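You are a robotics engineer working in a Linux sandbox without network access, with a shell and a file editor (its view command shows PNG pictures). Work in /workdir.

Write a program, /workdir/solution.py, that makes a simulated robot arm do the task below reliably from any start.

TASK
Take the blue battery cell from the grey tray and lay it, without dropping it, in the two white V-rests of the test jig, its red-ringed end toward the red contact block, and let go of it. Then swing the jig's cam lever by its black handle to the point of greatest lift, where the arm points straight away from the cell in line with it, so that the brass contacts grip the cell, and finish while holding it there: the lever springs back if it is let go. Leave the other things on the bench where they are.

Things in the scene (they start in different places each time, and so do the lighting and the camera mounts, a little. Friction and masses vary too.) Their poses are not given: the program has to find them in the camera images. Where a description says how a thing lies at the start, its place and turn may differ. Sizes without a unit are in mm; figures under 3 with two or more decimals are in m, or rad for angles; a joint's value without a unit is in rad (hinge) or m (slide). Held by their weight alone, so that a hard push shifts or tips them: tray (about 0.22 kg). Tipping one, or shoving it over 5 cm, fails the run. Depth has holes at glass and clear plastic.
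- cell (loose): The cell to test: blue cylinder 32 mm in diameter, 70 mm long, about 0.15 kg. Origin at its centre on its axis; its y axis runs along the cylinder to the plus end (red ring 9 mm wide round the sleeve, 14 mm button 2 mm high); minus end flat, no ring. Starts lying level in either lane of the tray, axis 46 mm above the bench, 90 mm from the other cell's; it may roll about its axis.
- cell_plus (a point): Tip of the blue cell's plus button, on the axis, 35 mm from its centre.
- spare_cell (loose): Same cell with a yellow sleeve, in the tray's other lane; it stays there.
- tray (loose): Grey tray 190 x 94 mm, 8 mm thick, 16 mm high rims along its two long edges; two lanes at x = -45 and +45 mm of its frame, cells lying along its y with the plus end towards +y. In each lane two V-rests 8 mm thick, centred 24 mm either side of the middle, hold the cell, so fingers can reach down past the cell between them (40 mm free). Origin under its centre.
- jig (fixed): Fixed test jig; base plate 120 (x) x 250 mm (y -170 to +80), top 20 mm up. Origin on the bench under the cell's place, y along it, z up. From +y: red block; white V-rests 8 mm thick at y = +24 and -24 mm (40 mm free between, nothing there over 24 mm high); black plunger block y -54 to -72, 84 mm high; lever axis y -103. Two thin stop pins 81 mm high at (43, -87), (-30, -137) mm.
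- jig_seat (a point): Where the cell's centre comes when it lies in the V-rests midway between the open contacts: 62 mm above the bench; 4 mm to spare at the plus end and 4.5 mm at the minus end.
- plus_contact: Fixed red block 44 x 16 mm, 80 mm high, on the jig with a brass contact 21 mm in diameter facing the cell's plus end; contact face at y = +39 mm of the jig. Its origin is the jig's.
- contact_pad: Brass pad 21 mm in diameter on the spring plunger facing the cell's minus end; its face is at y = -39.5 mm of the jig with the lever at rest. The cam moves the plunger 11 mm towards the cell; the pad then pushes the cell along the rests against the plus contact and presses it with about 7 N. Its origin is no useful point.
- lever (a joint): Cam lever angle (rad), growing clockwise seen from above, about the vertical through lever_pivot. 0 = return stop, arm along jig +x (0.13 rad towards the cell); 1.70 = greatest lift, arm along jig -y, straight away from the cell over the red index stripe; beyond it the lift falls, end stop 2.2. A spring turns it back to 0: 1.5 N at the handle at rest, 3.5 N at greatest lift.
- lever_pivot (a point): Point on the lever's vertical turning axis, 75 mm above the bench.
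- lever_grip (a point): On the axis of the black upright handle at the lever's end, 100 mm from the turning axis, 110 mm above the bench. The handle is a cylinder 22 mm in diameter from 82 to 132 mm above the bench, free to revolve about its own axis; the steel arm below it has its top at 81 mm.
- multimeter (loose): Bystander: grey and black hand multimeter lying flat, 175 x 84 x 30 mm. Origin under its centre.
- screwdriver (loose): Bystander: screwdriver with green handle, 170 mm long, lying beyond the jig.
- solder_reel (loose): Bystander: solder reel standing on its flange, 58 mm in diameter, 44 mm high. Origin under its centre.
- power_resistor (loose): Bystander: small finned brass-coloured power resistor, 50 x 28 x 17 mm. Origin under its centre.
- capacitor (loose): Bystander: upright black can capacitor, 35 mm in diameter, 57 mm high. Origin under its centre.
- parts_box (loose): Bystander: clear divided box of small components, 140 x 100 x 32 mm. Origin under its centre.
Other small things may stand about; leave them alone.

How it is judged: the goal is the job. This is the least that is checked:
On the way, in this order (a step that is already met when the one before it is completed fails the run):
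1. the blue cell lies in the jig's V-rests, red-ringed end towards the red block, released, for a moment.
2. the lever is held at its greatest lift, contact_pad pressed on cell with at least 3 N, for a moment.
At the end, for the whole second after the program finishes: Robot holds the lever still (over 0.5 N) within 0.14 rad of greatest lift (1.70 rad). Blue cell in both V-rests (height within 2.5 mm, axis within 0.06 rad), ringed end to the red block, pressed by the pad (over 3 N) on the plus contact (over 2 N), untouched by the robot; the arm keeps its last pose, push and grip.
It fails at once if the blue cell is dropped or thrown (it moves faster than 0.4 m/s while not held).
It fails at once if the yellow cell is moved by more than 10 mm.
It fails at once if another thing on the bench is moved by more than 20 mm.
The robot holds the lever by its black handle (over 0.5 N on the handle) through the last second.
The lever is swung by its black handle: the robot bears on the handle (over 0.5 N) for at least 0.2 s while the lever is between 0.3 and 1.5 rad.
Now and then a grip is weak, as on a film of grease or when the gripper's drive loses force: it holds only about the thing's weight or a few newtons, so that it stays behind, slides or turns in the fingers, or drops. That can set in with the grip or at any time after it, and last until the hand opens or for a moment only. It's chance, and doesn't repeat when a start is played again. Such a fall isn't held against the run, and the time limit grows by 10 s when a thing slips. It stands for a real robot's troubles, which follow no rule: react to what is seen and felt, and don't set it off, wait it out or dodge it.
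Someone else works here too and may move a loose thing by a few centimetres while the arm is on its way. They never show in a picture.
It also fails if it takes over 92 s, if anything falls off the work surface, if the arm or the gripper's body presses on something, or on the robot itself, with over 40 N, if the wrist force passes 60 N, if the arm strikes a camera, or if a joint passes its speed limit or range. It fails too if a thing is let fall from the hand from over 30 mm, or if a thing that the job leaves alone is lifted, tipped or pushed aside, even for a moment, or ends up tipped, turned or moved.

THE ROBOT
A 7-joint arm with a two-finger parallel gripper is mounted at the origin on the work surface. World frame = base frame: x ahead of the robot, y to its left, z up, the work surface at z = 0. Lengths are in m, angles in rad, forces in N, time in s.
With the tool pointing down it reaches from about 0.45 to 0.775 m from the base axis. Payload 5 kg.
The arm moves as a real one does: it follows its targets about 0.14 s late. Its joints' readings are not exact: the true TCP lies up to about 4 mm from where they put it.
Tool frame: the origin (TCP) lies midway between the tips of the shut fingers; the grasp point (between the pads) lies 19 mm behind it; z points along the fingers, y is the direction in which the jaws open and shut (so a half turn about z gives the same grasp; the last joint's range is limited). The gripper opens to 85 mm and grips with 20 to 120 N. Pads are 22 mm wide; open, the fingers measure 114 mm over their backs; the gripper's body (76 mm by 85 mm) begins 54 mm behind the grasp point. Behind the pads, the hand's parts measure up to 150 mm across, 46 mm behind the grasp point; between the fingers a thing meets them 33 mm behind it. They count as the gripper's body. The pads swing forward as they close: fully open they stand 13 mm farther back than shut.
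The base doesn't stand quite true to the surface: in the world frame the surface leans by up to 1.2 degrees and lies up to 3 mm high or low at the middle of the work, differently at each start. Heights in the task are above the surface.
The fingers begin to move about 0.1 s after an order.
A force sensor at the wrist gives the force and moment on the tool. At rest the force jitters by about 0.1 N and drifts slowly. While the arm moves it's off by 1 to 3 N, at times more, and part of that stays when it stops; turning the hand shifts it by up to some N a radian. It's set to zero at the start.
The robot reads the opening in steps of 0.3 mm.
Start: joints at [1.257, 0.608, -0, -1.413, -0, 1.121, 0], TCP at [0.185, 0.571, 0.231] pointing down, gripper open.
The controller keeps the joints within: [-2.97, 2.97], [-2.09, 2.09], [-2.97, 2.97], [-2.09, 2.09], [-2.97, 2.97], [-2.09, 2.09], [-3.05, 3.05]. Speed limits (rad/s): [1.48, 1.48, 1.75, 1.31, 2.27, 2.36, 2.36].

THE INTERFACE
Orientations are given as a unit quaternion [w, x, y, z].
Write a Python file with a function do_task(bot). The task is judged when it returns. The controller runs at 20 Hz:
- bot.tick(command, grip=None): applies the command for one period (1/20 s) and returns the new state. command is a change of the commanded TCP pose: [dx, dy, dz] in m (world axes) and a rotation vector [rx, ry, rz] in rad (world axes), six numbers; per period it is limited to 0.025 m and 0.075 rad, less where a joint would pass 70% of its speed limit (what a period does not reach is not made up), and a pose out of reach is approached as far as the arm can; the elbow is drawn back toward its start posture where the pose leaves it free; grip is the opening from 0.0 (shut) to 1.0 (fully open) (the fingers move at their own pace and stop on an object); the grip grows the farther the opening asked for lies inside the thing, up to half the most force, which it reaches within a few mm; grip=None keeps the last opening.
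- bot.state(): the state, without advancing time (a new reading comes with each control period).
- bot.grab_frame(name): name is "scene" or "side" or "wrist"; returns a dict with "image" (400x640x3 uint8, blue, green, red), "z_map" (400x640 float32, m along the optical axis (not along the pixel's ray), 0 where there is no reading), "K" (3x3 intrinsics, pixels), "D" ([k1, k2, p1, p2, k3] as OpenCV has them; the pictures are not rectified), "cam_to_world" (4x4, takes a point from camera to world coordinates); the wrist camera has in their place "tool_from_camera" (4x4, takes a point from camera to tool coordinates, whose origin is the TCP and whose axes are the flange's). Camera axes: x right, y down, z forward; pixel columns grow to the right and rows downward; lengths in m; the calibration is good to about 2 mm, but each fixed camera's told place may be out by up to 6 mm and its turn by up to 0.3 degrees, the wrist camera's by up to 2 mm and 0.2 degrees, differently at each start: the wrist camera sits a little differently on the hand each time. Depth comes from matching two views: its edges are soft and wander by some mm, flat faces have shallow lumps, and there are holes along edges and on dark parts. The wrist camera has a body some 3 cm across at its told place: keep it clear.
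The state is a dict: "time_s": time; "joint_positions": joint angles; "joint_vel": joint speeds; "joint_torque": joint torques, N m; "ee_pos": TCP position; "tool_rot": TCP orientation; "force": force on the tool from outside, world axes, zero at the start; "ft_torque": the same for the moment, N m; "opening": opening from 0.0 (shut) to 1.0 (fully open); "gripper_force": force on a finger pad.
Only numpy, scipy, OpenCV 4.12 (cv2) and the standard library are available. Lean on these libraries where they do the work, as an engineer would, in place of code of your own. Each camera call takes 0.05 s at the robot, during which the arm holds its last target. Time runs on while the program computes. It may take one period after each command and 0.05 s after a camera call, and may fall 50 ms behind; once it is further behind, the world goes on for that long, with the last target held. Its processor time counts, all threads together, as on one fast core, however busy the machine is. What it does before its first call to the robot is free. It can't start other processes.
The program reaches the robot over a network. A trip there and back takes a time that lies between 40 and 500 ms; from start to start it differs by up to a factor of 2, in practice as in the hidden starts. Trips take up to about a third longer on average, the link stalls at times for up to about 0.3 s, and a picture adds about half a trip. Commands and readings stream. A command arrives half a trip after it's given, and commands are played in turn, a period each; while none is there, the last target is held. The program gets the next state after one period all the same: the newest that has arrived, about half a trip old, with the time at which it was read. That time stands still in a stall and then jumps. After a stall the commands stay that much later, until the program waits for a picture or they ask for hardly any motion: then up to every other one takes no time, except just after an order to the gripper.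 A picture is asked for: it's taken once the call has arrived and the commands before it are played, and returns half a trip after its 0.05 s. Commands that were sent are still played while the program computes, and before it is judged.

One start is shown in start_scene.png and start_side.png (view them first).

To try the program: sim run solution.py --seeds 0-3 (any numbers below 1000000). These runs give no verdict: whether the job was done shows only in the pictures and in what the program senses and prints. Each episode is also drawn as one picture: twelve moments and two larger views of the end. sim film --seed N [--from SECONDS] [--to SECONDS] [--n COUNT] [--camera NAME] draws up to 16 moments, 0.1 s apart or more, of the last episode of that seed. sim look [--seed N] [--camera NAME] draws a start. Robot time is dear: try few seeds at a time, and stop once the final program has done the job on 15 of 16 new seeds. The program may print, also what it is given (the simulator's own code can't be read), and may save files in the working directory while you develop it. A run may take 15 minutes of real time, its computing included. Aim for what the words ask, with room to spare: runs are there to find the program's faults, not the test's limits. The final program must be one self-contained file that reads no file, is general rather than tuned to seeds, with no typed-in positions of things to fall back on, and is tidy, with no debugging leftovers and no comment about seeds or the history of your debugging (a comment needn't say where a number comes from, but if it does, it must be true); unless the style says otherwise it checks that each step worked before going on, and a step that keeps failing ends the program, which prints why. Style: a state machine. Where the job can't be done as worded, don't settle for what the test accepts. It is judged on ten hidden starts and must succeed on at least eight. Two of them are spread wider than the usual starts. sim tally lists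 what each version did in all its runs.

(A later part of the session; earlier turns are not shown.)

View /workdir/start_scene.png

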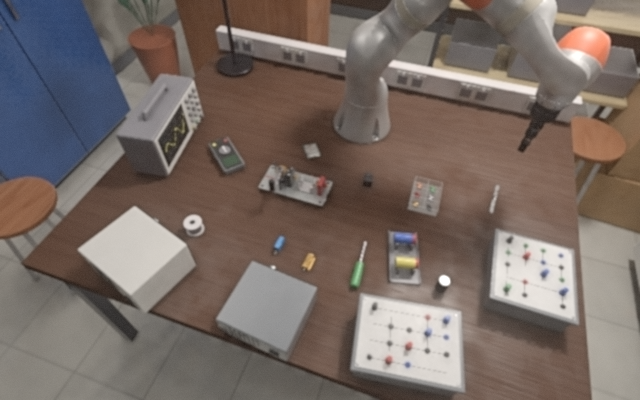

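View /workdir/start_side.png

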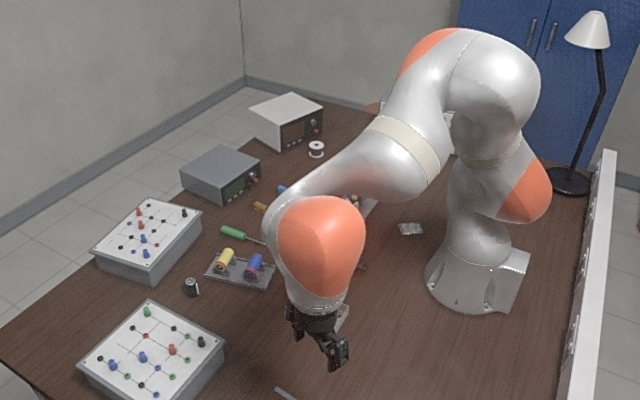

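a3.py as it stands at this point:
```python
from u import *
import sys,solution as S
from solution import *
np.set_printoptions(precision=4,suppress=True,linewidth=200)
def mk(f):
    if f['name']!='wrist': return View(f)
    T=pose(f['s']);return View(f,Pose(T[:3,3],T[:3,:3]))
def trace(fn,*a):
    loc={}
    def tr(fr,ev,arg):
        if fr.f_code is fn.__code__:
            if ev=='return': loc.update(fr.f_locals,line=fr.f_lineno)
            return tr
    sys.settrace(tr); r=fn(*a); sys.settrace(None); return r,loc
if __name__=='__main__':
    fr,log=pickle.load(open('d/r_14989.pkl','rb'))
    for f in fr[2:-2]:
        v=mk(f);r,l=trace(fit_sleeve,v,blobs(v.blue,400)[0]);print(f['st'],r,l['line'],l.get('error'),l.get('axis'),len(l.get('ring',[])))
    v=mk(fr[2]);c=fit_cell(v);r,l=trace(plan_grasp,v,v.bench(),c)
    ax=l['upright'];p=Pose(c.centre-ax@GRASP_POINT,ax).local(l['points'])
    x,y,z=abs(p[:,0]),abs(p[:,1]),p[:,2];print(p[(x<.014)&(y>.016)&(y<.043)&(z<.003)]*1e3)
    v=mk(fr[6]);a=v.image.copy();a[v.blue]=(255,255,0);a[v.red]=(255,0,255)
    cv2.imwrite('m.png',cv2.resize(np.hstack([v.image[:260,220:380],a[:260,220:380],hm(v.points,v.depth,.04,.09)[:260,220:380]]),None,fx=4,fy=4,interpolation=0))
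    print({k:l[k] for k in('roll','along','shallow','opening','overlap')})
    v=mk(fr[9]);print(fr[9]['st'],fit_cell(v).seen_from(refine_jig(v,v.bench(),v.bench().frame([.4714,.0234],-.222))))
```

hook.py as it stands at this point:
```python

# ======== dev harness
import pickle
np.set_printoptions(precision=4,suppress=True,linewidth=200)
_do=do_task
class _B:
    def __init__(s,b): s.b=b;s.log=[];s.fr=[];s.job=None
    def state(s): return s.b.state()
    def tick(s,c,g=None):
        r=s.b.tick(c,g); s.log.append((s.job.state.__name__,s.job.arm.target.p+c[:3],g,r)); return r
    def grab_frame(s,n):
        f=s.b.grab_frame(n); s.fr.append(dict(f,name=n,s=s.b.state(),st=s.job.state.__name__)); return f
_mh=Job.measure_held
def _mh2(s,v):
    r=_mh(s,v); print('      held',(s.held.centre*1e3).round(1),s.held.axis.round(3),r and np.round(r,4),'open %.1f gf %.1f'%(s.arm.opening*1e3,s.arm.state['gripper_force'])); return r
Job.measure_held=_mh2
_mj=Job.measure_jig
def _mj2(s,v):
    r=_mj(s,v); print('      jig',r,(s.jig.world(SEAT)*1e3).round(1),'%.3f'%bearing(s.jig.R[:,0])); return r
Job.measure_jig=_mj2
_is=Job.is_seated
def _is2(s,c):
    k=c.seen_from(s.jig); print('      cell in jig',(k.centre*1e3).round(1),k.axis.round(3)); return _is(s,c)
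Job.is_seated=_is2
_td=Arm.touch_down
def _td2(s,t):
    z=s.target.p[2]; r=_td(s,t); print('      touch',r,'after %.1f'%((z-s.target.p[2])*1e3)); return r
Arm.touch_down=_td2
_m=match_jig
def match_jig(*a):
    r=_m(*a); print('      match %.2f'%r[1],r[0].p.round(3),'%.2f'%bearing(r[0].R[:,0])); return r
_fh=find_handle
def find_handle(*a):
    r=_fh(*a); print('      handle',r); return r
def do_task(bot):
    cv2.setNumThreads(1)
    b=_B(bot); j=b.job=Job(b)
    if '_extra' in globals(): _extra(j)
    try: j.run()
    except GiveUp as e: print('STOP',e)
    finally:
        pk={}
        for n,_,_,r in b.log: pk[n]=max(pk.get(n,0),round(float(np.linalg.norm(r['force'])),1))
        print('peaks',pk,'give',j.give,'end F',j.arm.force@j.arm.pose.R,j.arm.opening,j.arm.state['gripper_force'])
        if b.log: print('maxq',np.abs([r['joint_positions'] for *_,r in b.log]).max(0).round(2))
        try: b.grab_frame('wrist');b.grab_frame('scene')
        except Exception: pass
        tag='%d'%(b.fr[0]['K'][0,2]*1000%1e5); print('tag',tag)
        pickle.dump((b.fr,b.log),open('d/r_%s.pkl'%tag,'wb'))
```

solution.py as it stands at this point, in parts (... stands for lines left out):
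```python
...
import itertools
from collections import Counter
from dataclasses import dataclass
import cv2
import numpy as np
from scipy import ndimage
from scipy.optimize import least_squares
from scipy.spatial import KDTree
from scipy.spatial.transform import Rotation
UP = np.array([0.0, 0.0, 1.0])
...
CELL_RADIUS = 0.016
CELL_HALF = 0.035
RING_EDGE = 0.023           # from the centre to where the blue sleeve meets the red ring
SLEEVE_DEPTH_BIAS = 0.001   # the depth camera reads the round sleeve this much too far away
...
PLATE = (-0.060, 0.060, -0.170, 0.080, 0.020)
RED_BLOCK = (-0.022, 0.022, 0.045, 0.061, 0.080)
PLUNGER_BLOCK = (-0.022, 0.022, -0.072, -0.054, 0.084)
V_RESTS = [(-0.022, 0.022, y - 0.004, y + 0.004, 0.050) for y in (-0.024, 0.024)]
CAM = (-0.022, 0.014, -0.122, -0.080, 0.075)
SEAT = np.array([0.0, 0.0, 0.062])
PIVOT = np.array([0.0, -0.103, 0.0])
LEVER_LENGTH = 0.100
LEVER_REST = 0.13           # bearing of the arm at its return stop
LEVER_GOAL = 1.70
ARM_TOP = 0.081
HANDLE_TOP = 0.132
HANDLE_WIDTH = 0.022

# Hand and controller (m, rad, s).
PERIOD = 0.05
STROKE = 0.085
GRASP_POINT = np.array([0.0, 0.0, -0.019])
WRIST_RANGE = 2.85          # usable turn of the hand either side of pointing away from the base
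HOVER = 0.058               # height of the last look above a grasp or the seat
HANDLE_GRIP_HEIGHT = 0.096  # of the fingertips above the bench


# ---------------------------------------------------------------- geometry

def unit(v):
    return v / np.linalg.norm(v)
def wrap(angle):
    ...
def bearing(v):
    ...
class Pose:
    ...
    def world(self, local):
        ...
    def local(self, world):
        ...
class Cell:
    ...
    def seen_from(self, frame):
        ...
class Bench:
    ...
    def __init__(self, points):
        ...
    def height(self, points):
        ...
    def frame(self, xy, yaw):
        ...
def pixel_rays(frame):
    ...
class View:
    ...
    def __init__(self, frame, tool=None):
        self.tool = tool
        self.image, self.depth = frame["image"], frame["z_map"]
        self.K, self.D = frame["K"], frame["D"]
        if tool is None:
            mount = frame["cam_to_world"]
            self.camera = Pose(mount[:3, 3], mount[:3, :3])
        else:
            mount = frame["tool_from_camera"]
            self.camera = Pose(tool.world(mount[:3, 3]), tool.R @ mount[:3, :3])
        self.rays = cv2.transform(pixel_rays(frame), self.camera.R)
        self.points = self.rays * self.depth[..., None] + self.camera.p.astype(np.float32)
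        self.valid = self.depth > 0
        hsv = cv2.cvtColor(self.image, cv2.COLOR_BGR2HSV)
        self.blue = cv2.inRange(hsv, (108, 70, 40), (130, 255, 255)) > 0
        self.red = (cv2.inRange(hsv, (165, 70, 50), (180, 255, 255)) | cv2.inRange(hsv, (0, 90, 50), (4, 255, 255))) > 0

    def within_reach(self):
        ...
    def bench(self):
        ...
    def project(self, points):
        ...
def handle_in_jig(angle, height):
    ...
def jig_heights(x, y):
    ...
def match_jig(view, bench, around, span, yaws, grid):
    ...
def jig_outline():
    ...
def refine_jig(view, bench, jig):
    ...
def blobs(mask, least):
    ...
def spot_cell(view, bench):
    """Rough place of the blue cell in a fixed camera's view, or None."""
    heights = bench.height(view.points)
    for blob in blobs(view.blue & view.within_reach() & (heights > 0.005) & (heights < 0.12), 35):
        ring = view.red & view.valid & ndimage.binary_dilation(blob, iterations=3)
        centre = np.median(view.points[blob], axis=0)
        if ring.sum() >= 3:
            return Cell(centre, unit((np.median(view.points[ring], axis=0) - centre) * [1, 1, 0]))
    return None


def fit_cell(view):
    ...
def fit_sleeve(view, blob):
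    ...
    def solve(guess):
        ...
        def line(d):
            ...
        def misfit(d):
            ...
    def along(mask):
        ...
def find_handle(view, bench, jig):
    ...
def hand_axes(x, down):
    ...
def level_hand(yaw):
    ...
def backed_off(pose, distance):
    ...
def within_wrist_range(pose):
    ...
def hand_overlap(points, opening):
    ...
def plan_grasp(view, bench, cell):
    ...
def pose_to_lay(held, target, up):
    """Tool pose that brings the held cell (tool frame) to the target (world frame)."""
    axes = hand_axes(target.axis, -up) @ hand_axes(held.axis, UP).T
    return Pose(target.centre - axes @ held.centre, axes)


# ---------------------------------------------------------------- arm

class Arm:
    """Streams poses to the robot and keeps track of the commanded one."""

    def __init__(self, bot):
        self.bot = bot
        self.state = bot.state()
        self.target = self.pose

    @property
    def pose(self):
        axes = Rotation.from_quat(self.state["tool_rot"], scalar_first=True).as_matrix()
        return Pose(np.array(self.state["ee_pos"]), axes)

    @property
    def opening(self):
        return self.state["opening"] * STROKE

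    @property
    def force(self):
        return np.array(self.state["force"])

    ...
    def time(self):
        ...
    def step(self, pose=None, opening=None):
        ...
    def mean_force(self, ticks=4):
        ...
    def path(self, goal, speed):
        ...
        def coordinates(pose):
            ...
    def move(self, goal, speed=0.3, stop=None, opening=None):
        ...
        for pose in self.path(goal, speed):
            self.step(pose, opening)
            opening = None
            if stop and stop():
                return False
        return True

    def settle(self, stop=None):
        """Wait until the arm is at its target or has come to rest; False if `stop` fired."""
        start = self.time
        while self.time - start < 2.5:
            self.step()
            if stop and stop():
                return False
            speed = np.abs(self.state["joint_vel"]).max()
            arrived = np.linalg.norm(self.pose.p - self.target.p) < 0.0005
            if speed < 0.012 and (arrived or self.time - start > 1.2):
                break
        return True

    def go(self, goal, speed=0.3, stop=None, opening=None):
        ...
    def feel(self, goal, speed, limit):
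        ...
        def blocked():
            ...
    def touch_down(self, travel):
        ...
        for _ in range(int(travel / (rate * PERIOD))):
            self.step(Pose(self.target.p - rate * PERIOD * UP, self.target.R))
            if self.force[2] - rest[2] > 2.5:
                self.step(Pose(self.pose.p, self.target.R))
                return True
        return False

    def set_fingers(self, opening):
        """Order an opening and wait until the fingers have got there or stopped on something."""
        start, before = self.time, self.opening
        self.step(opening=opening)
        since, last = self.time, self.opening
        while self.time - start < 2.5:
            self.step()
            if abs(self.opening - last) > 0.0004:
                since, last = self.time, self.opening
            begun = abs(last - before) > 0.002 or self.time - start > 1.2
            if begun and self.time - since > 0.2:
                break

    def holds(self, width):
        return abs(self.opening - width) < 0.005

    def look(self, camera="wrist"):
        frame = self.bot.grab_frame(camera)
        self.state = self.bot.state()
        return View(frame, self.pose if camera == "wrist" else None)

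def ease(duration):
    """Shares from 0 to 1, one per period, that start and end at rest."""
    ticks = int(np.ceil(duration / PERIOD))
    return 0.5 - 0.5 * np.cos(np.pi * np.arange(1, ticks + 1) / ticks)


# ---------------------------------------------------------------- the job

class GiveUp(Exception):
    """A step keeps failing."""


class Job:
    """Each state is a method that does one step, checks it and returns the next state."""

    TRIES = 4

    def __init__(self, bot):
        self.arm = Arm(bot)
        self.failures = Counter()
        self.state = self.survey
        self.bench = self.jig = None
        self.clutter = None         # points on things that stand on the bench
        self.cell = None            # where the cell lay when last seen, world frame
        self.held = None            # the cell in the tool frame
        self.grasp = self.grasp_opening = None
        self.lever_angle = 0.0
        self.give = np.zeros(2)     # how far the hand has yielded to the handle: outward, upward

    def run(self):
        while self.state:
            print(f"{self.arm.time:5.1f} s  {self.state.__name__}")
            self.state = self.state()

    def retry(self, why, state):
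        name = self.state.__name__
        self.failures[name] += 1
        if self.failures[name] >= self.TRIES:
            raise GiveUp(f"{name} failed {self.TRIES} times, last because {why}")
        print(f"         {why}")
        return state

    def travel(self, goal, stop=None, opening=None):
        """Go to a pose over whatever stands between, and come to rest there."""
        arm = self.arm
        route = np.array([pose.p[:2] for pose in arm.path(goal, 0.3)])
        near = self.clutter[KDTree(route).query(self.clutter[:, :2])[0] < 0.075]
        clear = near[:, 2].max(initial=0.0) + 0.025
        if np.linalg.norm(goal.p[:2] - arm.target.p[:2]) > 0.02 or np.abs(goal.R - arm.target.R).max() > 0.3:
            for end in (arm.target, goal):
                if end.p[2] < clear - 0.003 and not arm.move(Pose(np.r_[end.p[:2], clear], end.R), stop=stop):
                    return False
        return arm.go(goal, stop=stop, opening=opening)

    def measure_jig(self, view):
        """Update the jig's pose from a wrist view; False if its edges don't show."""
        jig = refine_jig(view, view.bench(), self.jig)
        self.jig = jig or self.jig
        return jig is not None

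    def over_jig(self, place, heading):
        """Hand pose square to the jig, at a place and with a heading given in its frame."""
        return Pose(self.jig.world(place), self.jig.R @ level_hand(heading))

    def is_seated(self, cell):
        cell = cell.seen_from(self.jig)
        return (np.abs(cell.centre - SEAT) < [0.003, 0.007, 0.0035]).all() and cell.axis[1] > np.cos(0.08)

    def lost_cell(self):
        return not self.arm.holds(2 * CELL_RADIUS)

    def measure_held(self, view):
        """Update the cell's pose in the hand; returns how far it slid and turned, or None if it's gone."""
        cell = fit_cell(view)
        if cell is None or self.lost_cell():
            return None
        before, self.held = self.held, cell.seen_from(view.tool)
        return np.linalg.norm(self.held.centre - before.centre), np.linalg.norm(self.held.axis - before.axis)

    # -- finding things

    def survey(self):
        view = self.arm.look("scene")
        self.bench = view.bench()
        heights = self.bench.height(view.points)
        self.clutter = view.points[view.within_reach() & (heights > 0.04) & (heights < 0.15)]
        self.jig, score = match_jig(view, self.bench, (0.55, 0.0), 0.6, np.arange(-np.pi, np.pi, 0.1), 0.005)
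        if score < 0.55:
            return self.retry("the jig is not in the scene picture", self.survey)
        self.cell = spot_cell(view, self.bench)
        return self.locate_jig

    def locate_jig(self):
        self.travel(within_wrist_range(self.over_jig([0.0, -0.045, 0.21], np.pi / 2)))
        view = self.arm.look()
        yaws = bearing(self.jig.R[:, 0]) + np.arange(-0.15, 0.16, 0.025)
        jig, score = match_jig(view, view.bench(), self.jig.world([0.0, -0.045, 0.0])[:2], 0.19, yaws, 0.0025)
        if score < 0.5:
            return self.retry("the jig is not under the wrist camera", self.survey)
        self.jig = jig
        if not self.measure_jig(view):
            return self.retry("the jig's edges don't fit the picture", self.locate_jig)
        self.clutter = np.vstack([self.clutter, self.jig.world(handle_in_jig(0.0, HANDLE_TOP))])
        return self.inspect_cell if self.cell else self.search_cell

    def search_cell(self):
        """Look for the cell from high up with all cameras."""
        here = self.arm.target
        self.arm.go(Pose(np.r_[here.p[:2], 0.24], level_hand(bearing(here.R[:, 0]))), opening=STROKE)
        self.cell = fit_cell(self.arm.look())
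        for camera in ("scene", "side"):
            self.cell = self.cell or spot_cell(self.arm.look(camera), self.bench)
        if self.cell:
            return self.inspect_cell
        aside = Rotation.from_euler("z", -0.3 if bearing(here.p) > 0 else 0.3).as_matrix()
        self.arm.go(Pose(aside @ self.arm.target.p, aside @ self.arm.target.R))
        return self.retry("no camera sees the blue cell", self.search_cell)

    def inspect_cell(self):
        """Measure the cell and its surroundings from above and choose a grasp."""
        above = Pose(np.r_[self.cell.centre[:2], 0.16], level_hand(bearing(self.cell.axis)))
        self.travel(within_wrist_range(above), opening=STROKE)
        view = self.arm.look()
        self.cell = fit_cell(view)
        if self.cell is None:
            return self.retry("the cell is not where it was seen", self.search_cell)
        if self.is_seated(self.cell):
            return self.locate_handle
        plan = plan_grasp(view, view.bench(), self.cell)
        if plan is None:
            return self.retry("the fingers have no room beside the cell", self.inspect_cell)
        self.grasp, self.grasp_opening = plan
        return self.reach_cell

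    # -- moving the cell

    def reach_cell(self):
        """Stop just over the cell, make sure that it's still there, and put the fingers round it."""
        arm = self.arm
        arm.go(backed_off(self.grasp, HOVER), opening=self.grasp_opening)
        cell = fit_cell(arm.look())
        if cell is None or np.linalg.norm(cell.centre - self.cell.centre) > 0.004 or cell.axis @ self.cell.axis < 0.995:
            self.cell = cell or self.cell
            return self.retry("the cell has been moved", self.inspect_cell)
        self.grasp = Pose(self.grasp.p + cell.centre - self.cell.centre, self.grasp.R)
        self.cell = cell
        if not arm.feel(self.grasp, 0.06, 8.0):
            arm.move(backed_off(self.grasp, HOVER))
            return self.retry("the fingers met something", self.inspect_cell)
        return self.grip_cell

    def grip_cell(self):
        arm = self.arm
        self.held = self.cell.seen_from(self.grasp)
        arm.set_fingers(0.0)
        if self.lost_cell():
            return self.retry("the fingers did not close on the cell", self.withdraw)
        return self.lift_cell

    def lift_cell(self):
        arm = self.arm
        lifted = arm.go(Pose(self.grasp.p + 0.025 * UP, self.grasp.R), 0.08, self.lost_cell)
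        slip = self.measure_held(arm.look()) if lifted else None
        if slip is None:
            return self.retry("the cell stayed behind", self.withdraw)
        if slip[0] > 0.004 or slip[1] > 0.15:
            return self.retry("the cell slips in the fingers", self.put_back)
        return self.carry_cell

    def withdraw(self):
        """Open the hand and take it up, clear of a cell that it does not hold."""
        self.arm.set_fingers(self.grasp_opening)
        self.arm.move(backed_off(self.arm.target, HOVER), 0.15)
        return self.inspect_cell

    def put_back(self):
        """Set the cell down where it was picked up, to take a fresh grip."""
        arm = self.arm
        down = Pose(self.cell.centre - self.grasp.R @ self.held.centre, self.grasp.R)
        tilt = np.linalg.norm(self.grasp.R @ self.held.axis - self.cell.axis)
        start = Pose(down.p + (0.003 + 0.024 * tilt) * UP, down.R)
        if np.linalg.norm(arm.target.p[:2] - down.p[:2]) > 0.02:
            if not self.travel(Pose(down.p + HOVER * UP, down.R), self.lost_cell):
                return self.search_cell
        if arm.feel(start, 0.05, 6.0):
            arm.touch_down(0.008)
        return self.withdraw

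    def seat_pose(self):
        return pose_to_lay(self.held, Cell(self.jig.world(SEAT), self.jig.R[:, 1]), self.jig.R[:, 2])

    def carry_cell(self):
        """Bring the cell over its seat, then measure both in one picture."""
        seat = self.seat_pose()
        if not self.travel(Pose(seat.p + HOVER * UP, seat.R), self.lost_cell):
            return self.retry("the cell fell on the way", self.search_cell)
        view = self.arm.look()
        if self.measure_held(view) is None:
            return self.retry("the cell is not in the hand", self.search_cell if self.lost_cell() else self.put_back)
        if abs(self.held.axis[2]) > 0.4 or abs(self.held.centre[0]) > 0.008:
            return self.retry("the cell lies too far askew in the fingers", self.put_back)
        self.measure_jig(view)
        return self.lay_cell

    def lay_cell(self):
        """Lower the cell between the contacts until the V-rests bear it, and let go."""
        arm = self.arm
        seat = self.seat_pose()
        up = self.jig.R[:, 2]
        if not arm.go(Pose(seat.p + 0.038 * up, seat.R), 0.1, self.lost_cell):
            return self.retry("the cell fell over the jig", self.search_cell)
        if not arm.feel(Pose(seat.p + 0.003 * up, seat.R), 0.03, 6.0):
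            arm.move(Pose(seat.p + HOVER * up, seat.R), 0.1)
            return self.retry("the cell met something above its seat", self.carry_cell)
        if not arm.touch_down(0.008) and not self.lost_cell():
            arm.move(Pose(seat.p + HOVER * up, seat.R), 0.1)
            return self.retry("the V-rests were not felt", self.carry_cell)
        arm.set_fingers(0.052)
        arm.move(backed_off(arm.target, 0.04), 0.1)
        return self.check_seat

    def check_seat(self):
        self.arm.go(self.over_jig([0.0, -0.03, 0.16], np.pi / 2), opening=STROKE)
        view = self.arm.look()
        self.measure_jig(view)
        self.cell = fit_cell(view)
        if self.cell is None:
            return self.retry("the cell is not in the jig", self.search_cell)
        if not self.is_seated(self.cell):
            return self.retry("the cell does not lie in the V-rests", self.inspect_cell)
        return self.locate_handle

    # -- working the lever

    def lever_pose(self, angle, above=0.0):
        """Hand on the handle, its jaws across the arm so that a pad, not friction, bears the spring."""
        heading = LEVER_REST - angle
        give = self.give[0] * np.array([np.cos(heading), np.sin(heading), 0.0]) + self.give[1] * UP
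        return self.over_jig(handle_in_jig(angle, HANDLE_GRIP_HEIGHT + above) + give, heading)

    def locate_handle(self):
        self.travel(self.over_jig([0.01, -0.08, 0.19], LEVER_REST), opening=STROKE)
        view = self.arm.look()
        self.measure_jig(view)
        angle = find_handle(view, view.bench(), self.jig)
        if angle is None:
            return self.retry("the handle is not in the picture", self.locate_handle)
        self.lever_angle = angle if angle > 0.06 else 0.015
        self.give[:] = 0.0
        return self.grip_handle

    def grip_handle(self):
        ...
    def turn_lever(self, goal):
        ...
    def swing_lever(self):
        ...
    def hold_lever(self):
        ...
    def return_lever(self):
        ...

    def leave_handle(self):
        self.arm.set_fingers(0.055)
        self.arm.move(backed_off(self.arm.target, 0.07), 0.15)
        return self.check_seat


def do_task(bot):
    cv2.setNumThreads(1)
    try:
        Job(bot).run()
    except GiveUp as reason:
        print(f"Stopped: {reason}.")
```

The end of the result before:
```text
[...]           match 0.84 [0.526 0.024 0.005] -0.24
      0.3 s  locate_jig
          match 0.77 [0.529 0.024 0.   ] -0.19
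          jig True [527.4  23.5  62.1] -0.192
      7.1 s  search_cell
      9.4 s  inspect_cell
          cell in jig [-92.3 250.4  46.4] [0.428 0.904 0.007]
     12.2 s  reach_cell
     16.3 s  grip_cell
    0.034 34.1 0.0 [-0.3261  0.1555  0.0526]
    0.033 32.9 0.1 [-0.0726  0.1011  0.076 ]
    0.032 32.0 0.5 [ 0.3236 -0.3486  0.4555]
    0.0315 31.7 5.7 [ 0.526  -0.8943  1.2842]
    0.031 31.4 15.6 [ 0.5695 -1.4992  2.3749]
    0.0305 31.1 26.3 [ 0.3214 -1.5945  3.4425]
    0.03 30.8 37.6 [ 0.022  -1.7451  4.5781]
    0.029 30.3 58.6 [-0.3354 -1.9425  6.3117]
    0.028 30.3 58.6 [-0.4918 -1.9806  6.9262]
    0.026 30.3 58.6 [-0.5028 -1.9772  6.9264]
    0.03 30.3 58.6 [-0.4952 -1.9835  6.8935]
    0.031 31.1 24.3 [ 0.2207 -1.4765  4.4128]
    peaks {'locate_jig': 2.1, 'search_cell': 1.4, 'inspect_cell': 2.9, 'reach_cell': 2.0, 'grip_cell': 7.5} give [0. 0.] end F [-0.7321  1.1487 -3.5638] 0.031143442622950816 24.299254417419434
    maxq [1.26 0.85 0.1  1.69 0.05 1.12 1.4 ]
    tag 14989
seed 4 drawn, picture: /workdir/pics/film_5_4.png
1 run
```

```bash
cd /workdir; cat > a4.py <<'E'
from a3 import *
for i in range(1,9):
    im=cv2.imread(f'pics/look_{i}.png');hsv=cv2.cvtColor(im,cv2.COLOR_BGR2HSV)
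    blue=cv2.inRange(hsv,(108,70,40),(130,255,255))>0;blue[:,:200]=0;blue[:140]=0
    red=(cv2.inRange(hsv,(165,70,50),(180,255,255))|cv2.inRange(hsv,(0,90,50),(4,255,255)))>0
    print(i,[(int(b.sum()),np.median(hsv[b],0),[int((red&ndimage.binary_dilation(b,iterations=k)).sum()) for k in(3,5,7)]) for b in blobs(blue,20)])
fr,log=pickle.load(open('d/r_14989.pkl','rb'))
v=mk(fr[0]);b=v.bench();h=b.height(v.points)
for bl in blobs(v.blue&v.within_reach(),20): print(bl.sum(),np.median(h[bl]),np.median(v.points[bl],0),[int((v.red&ndimage.binary_dilation(bl,iterations=k)).sum()) for k in(3,5,7)])
E
python3 a4.py
```

```text
1 [(145, array([113., 104., 161.]), [4, 21, 24])]
2 [(133, array([112., 110., 143.]), [3, 6, 6])]
3 [(147, array([114., 111., 164.]), [0, 11, 15])]
4 [(175, array([113., 112., 166.]), [7, 22, 22])]
5 [(86, array([114. ,  87. , 148.5]), [0, 5, 14])]
6 [(153, array([113., 112., 138.]), [7, 23, 24])]
7 [(101, array([115.,  91., 145.]), [2, 9, 9])]
8 [(184, array([113. , 116.5, 174.5]), [6, 26, 43]), (30, array([113. ,  94.5, 159. ]), [0, 0, 0]), (23, array([114.,  84., 155.]), [0, 0, 0]), (21, array([114.,  81., 172.]), [0, 0, 0])]
82 0.054346684593701546 [0.4791 0.2797 0.0591] [0, 4, 13]
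```

```bash
cd /workdir; python3 - <<'E'
s=open('solution.py').read()
def rep(a,b,n=1):
    global s
    assert s.count(a)==n,(a,s.count(a)); s=s.replace(a,b)
def between(a,b,new):
    global s
    i=s.index(a);j=s.index(b,i); s=s[:i]+new+s[j:]
rep("binary_dilation(blob, iterations=3)","binary_dilation(blob, iterations=7)")
rep("(108, 70, 40)","(108, 60, 40)")
rep("< 0.12), 35)","< 0.10), 30)")
rep('''HANDLE_GRIP_HEIGHT =''','''GRIP_FORCE = 26.0           # N; ample for the job, yet a thing that jams slides in the pads
GRIP_STIFFNESS = 20e3       # N of grip per m that the opening is ordered inside a thing
HANDLE_GRIP_HEIGHT =''')
rep('''    @property
    def force(self):''','''    @property
    def grip_force(self):
        return self.state["gripper_force"]

    @property
    def force(self):''')
between("    def settle(self","    def feel(",'''    def is_at(self, pose, tolerance):
        here = self.pose
        return np.linalg.norm(here.p - pose.p) < tolerance and np.abs(here.R - pose.R).max() < 10 * tolerance

    def settle(self, stop=None):
        """Wait until the arm has come to rest, at its target if it can; False if `stop` fired."""
        start = self.time
        while self.time - start < 2.5:
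            self.step()
            if stop and stop():
                return False
            still = np.abs(self.state["joint_vel"]).max() < 0.012
            if still and (self.is_at(self.target, 0.0005) or self.time - start > 1.2):
                break
        return True

    def go(self, goal, speed=0.3, stop=None, opening=None):
        """Move in free space and come to rest, making up what the controller left out."""
        for _ in range(2):
            if not (self.move(goal, speed, stop, opening) and self.settle(stop)):
                return False
            if self.is_at(goal, 0.001):
                break
            self.target = self.pose
        return True

''')
between("    def feel(","    def set_fingers",'''    def feel(self, goal, speed, limit, stop=None):
        """Move down to the goal; on a force over the limit, or on `stop`, draw back and return False."""
        rest = self.force

        def blocked():
            return np.linalg.norm(self.force - rest) > limit or (stop and stop())

        if self.move(goal, speed, blocked) and self.settle(blocked):
            return True
        back = Pose(self.pose.p + 0.003 * UP, self.target.R)
        ticks = int(np.linalg.norm(back.p - self.target.p) / 0.01) + 1
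        for p in np.linspace(self.target.p, back.p, ticks + 1)[1:]:
            self.step(Pose(p, back.R))
        self.settle()
        return False

    def touch_down(self, travel):
        """Creep down until something bears the load; False if nothing does within the travel.

        The command stays within half a millimetre of the last reading, which bounds the
        force however late the readings come.
        """
        rest = self.mean_force()
        start, floor = self.time, self.target.p[2] - travel
        sag = self.pose.p[2] - self.target.p[2]
        while self.target.p[2] > floor and self.time - start < 8.0:
            if self.force[2] - rest[2] > 2.0:
                return True
            z = np.clip(self.pose.p[2] - sag - 0.0005, self.target.p[2] - 0.0002, self.target.p[2])
            self.step(Pose(np.r_[self.target.p[:2], z], self.target.R))
        return False

''')
rep('''    def holds(self, width):
        return abs(self.opening - width) < 0.005
''','''    def grip(self, width):
        """Close on a thing of that width; False if it isn't there or the grip stays weak."""
        order = width - 0.0002 - GRIP_FORCE / GRIP_STIFFNESS
        self.set_fingers(order)
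        for _ in range(2):
            if self.grip_force > 0.6 * GRIP_FORCE:
                break
            order -= (GRIP_FORCE - self.grip_force) / GRIP_STIFFNESS
            self.set_fingers(order)
        return self.holds(width) and self.grip_force > 0.4 * GRIP_FORCE

    def holds(self, width):
        return abs(self.opening - width) < 0.005 and self.grip_force > 0.4
''')
rep('''        return np.linalg.norm(self.held.centre - before.centre), np.linalg.norm(self.held.axis - before.axis)
''','''        return np.linalg.norm((self.held.centre - before.centre)[::2]), abs(self.held.axis[2] - before.axis[2])
''')
rep('''        if self.is_seated(self.cell):
            return self.locate_handle''','''        if self.is_seated(self.cell):
            return self.check_seat''')
rep('''        arm = self.arm
        self.held = self.cell.seen_from(self.grasp)
        arm.set_fingers(0.0)
        if self.lost_cell():
            return self.retry("the fingers did not close on the cell", self.withdraw)''','''        self.held = self.cell.seen_from(self.grasp)
        if not self.arm.grip(2 * CELL_RADIUS):
            return self.retry("the fingers have no firm hold of the cell", self.withdraw)''')
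rep('''(0.003 + 0.024 * tilt)''','''(0.0015 + 0.024 * tilt)''')
rep('''        if arm.feel(start, 0.05, 6.0):
            arm.touch_down(0.008)''','''        if arm.feel(start, 0.04, 6.0, self.lost_cell):
            arm.touch_down(0.004)''')
between("    def seat_pose(","    # -- working",'''    def seat_pose(self, above):
        """Hand pose that holds the cell square over its seat, so high above it."""
        return pose_to_lay(self.held, Cell(self.jig.world(SEAT + above * UP), self.jig.R[:, 1]), self.jig.R[:, 2])

    def carry_cell(self):
        """Bring the cell over its seat, then measure both in one picture."""
        if not self.travel(self.seat_pose(HOVER), self.lost_cell):
            return self.retry("the cell fell on the way", self.search_cell)
        view = self.arm.look()
        if self.measure_held(view) is None:
            return self.retry("the cell does not show in the hand", self.search_cell if self.lost_cell() else self.put_back)
        if abs(self.held.axis[2]) > 0.4 or abs(self.held.centre[0]) > 0.008:
            return self.retry("the cell lies too far askew in the fingers", self.put_back)
        self.measure_jig(view)
        return self.lower_cell

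    def lower_cell(self):
        """Lower the cell between the contacts, to just over the V-rests, and see that it hasn't slipped."""
        arm = self.arm
        lowered = (arm.move(self.seat_pose(0.036), 0.1, self.lost_cell)
                   and arm.feel(self.seat_pose(0.009), 0.035, 6.0, self.lost_cell))
        slip = self.measure_held(arm.look()) if lowered else None
        if self.lost_cell():
            return self.retry("the cell fell over the jig", self.release_cell)
        if slip is None or slip[1] > 0.15:
            arm.move(Pose(arm.target.p + 0.04 * UP, arm.target.R), 0.1)
            return self.retry("the cell met something or turned above its seat", self.carry_cell)
        return self.lay_cell

    def lay_cell(self):
        """Let the V-rests take the cell's weight."""
        arm = self.arm
        borne = arm.feel(self.seat_pose(0.0015), 0.02, 6.0) and arm.touch_down(0.005)
        if not (borne or self.lost_cell()):
            return self.retry("the V-rests were not felt where they should be", self.lower_cell)
        return self.release_cell

    def release_cell(self):
        self.arm.set_fingers(0.052)
        self.arm.move(backed_off(self.arm.target, 0.04), 0.1)
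        return self.check_seat

    def check_seat(self):
        """From over the lever, see that the cell lies in the V-rests, and where the handle is."""
        self.travel(self.over_jig([0.01, -0.07, 0.19], LEVER_REST), opening=STROKE)
        view = self.arm.look()
        self.measure_jig(view)
        self.cell = fit_cell(view)
        if self.cell is None:
            return self.retry("the cell is not in the jig", self.search_cell)
        if not self.is_seated(self.cell):
            return self.retry("the cell does not lie in the V-rests", self.inspect_cell)
        angle = find_handle(view, view.bench(), self.jig)
        if angle is None:
            return self.retry("the handle is not in the picture", self.check_seat)
        self.lever_angle = angle if angle > 0.08 else OFF_THE_STOP
        return self.reach_handle

''')
rep('''LEVER_GOAL = 1.70
''','''LEVER_GOAL = 1.70
OFF_THE_STOP = 0.02         # lever angle at which the handle is gripped, so as not to press on the stop
''')
between("    def locate_handle(","def do_task",'''    def reach_handle(self):
        self.give[:] = 0.0
        self.arm.go(self.lever_pose(self.lever_angle, 0.05), opening=0.055)
        if not self.arm.feel(self.lever_pose(self.lever_angle), 0.07, 8.0):
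            return self.retry("the fingers met something", self.leave_handle)
        return self.grip_handle

    def grip_handle(self):
        self.free_force = self.arm.mean_force()
        if not self.arm.grip(HANDLE_WIDTH):
            return self.retry("the fingers have no firm hold of the handle", self.leave_handle)
        return self.swing_lever

    def turn_lever(self, goal, stop=None):
        """Lead the handle along its arc, yielding to forces across it; False if `stop` cut it short."""
        arm = self.arm
        start = self.lever_angle
        for share in ease(0.5 + 2.0 * abs(goal - start)):
            force = (arm.force - self.free_force) @ arm.pose.R
            across = np.array([force[0], -force[2]])
            self.give += np.multiply(YIELD_RATE, PERIOD) * (across - np.clip(across, -4.0, 4.0))
            self.lever_angle = start + share * (goal - start)
            arm.step(self.lever_pose(self.lever_angle))
            if stop and stop():
                return False
        return arm.settle()

    def swing_lever(self):
        arm = self.arm

        def trouble():
            return not arm.holds(HANDLE_WIDTH) or np.linalg.norm(arm.force - self.free_force) > 35.0

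        if not self.turn_lever(LEVER_GOAL, trouble):
            return self.retry("the lever jammed or the grip on its handle gave way", self.return_lever)
        return self.hold_lever

    def hold_lever(self):
        """Check that the hand stands at the goal with the handle firmly in it."""
        arm = self.arm
        arm.mean_force(6)
        firm = arm.holds(HANDLE_WIDTH) and arm.grip_force > 0.3 * GRIP_FORCE
        if not (firm and arm.is_at(self.lever_pose(LEVER_GOAL), 0.005)):
            return self.retry("the handle is not held firmly at greatest lift", self.return_lever)
        print("The cell lies in the jig and the lever is held at its greatest lift.")
        return None

    def return_lever(self):
        """Lead the lever back to its stop before letting go, so that it doesn't snap back."""
        self.turn_lever(OFF_THE_STOP)
        return self.leave_handle

    def leave_handle(self):
        self.arm.set_fingers(0.055)
        self.arm.move(backed_off(self.arm.target, 0.06), 0.15)
        return self.check_seat


''')
rep('''HANDLE_GRIP_HEIGHT =''','''YIELD_RATE = (1e-4, 4e-5)   # m/s per N with which the hand gives way to the handle: outward, upward
HANDLE_GRIP_HEIGHT =''')
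rep('''        self.lever_angle = 0.0
''','''        self.lever_angle = 0.0
        self.free_force = None      # wrist force just before the handle is gripped
''')
open('solution.py','w').write(s)
E
sed -i "s/b.fr\[0\]\['K'\]\[0,2\]\*1000%1e5/b.fr[0]['cam_to_world'][0,3]*1e7%1e5/" hook.py
cat solution.py hook.py > dev.py; sim run dev.py --seeds 1-4
```

```text
seed 1: ran (38.62 s, 0.15 s of it while the program computed)
  peaks (forces smoothed over 0.04 s; joint_speed as a share of its limit): {'wrist_N': 11.55, 'joint_speed': 0.47}
  printed:
      0.0 s  survey
          match 0.83 [ 0.529  0.024 -0.006] 0.26
      0.2 s  locate_jig
          match 0.81 [ 0.527  0.024 -0.003] 0.23
          jig True [526.7  23.6  59.2] 0.216
      4.8 s  inspect_cell
          cell in jig [  6.2 211.4  47. ] [ 0.139  0.99  -0.009]
      7.1 s  reach_cell
     10.5 s  grip_cell
     11.3 s  lift_cell
          held [ -0.2  -2.  -19.2] [ 1.     0.005 -0.012] [0.0003 0.0037] open 31.1 gf 25.9
     12.6 s  carry_cell
          held [ -0.1  -1.9 -19.2] [ 1.     0.001 -0.013] [0.0001 0.0014] open 31.1 gf 25.9
          jig True [526.1  24.5  59.8] 0.221
     15.2 s  lower_cell
          held [ -0.2  -2.1 -19.2] [ 1.     0.012 -0.01 ] [0.0001 0.0026] open 31.1 gf 25.9
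     17.5 s  lay_cell
          touch True after 0.5
     18.9 s  release_cell
     20.3 s  check_seat
          jig True [527.2  26.2  59.5] 0.216
          cell in jig [ 0.9  1.4 62.6] [ 0.007  1.    -0.005]
          handle -0.008374275906283035
     25.4 s  reach_handle
     28.9 s  grip_handle
     30.1 s  swing_lever
     36.5 s  hold_lever
    The cell lies in the jig and the lever is held at its greatest lift.
    peaks {'locate_jig': 2.2, 'inspect_cell': 2.2, 'reach_cell': 2.2, 'grip_cell': 3.9, 'lift_cell': 2.9, 'carry_cell': 2.8, 'lower_cell': 3.0, 'lay_cell': 2.9, 'release_cell': 12.0, 'check_seat': 1.7, 'reach_handle': 2.4, 'grip_handle': 3.3, 'swing_lever': 8.5, 'hold_lever': 3.4} give [0.0005 0.    ] end F [ 1.2328 -2.8417 -1.0711] 0.02105889929742389 31.54666006565094
    maxq [1.26 0.91 0.28 1.73 0.21 1.12 1.88]
    tag 57795
seed 2: ran (46.69 s, 0.23 s of it while the program computed)
  peaks (forces smoothed over 0.04 s; joint_speed as a share of its limit): {'wrist_N': 7.44, 'joint_speed': 0.43}
  printed:
      0.0 s  survey
          match 0.84 [ 0.441 -0.151 -0.007] -0.24
      0.3 s  locate_jig
          match 0.74 [ 0.439 -0.158 -0.004] -0.19
          jig True [ 438.8 -159.8   58. ] -0.190
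      7.6 s  inspect_cell
          cell in jig [  9.2 467.5  45.9] [ 0.322  0.947 -0.001]
     11.3 s  reach_cell
     14.7 s  grip_cell
     15.5 s  lift_cell
          held [ -0.1  -0.2 -18.8] [1.    0.    0.005] [0.0002 0.0032] open 31.1 gf 25.9
     16.8 s  carry_cell
          held [  0.   -0.3 -18.9] [1.    0.007 0.002] [0.0002 0.0036] open 31.1 gf 25.9
          jig True [ 438.2 -158.8   58. ] -0.190
     20.8 s  lower_cell
          held [  0.   -0.4 -18.9] [1.    0.013 0.001] [0.     0.0004] open 31.1 gf 25.9
     23.1 s  lay_cell
          touch True after 1.1
     25.2 s  release_cell
     26.6 s  check_seat
          jig True [ 438.7 -158.8   58. ] -0.189
          cell in jig [-0.   0.9 62.3] [-0.006  1.     0.001]
          handle -0.007476962099256301
     31.9 s  reach_handle
     36.8 s  grip_handle
     38.1 s  swing_lever
     44.5 s  hold_lever
    The cell lies in the jig and the lever is held at its greatest lift.
    peaks {'locate_jig': 1.9, 'inspect_cell': 3.6, 'reach_cell': 2.4, 'grip_cell': 3.2, 'lift_cell': 3.2, 'carry_cell': 5.6, 'lower_cell': 2.5, 'lay_cell': 2.3, 'release_cell': 7.5, 'check_seat': 1.3, 'reach_handle': 2.2, 'grip_handle': 3.6, 'swing_lever': 5.5, 'hold_lever': 4.4} give [0. 0.] end F [-1.9973 -3.7123 -1.2187] 0.02105889929742389 30.86504638195038
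    maxq [1.26 0.91 0.28 1.93 0.24 1.12 1.84]
    tag 96316
seed 3: ran (48.52 s, 0.21 s of it while the program computed)
  peaks (forces smoothed over 0.04 s; joint_speed as a share of its limit): {'wrist_N': 9.74, 'joint_speed': 0.42}
  printed:
      0.0 s  survey
          match 0.84 [ 0.467 -0.075 -0.004] 0.06
      0.4 s  locate_jig
          match 0.80 [ 0.467 -0.075 -0.004] 0.06
          jig True [467.7 -75.4  57.6] 0.041
      7.5 s  inspect_cell
          cell in jig [162.  337.9  47. ] [0.26  0.966 0.004]
     11.0 s  reach_cell
     15.1 s  grip_cell
     16.1 s  lift_cell
          held [ -0.1  -0.4 -18.8] [ 1.    -0.002  0.007] [0.0002 0.    ] open 31.1 gf 22.7
     17.7 s  carry_cell
          held [ -0.   -0.4 -18.9] [ 1.    -0.002  0.005] [0.0001 0.0015] open 31.1 gf 22.7
          jig True [467.  -74.2  57.8] 0.038
     21.6 s  lower_cell
          held [ -0.1  -0.4 -18.9] [ 1.    -0.007  0.007] [0.     0.0017] open 31.1 gf 22.7
     24.4 s  lay_cell
          touch True after 1.0
     26.6 s  release_cell
     28.1 s  check_seat
          jig True [469.2 -75.1  58. ] 0.040
          cell in jig [ 0.4  1.1 62.4] [-0.015  1.     0.004]
          handle -0.011181533628203066
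     33.5 s  reach_handle
     38.6 s  grip_handle
     39.7 s  swing_lever
     46.1 s  hold_lever
    The cell lies in the jig and the lever is held at its greatest lift.
    peaks {'locate_jig': 2.3, 'inspect_cell': 1.6, 'reach_cell': 1.9, 'grip_cell': 3.7, 'lift_cell': 2.7, 'carry_cell': 3.4, 'lower_cell': 3.0, 'lay_cell': 2.2, 'release_cell': 2.4, 'check_seat': 1.6, 'reach_handle': 3.3, 'grip_handle': 4.7, 'swing_lever': 10.5, 'hold_lever': 7.2} give [0.0004 0.0001] end F [ 5.2354 -3.8642 -1.9741] 0.02105889929742389 30.57466596364975
    maxq [1.26 1.02 0.27 1.93 0.24 1.12 1.93]
    tag 98509
seed 4: ran (55.81 s, 0.19 s of it while the program computed)
  peaks (forces smoothed over 0.04 s; joint_speed as a share of its limit): {'wrist_N': 11.29, 'joint_speed': 0.42}
  printed:
      0.0 s  survey
          match 0.84 [0.526 0.024 0.005] -0.24
      0.3 s  locate_jig
          match 0.77 [0.529 0.024 0.   ] -0.19
          jig True [527.4  23.5  62.1] -0.192
      7.1 s  inspect_cell
          cell in jig [-92.  250.3  46.5] [0.437 0.9   0.004]
      9.9 s  reach_cell
     13.6 s  grip_cell
     14.4 s  lift_cell
             the cell stayed behind
     15.3 s  withdraw
     16.8 s  inspect_cell
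          cell in jig [-92.6 250.5  46.4] [ 0.438  0.899 -0.003]
     18.3 s  reach_cell
     21.9 s  grip_cell
     22.8 s  lift_cell
          held [ -0.1  -0.5 -18.8] [ 1.    -0.009 -0.   ] [0.0002 0.0025] open 31.1 gf 26.2
     24.2 s  carry_cell
          held [ -0.1  -0.5 -18.9] [ 1.    -0.018 -0.003] [0.0001 0.0025] open 31.1 gf 26.3
          jig True [527.3  24.   62.1] -0.190
     29.3 s  lower_cell
          held [  0.   -0.5 -18.8] [ 1.    -0.012 -0.005] [0.0001 0.0027] open 31.1 gf 26.3
     31.7 s  lay_cell
          touch True after 1.3
     34.1 s  release_cell
     35.5 s  check_seat
          jig True [529.   23.   62.3] -0.193
          cell in jig [ 0.6  0.7 62.4] [-0.011  1.     0.006]
          handle -0.01161659747206878
     41.0 s  reach_handle
     46.0 s  grip_handle
     47.1 s  swing_lever
     53.5 s  hold_lever
    The cell lies in the jig and the lever is held at its greatest lift.
    peaks {'locate_jig': 1.8, 'inspect_cell': 1.7, 'reach_cell': 1.5, 'grip_cell': 4.0, 'lift_cell': 2.9, 'withdraw': 1.4, 'carry_cell': 3.2, 'lower_cell': 2.6, 'lay_cell': 2.1, 'release_cell': 5.6, 'check_seat': 2.1, 'reach_handle': 3.0, 'grip_handle': 4.0, 'swing_lever': 11.0, 'hold_lever': 7.9} give [0.0007 0.    ] end F [ 4.2631 -5.9426 -2.7181] 0.02105889929742389 31.691333949565887
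    maxq [1.26 0.85 0.27 1.75 0.21 1.12 1.4 ]
    tag 40282
seed 1 drawn, picture: /workdir/pics/film_9_1.png
seed 2 drawn, picture: /workdir/pics/film_9_2.png
seed 3 drawn, picture: /workdir/pics/film_9_3.png
seed 4 drawn, picture: /workdir/pics/film_9_4.png
4 run
```

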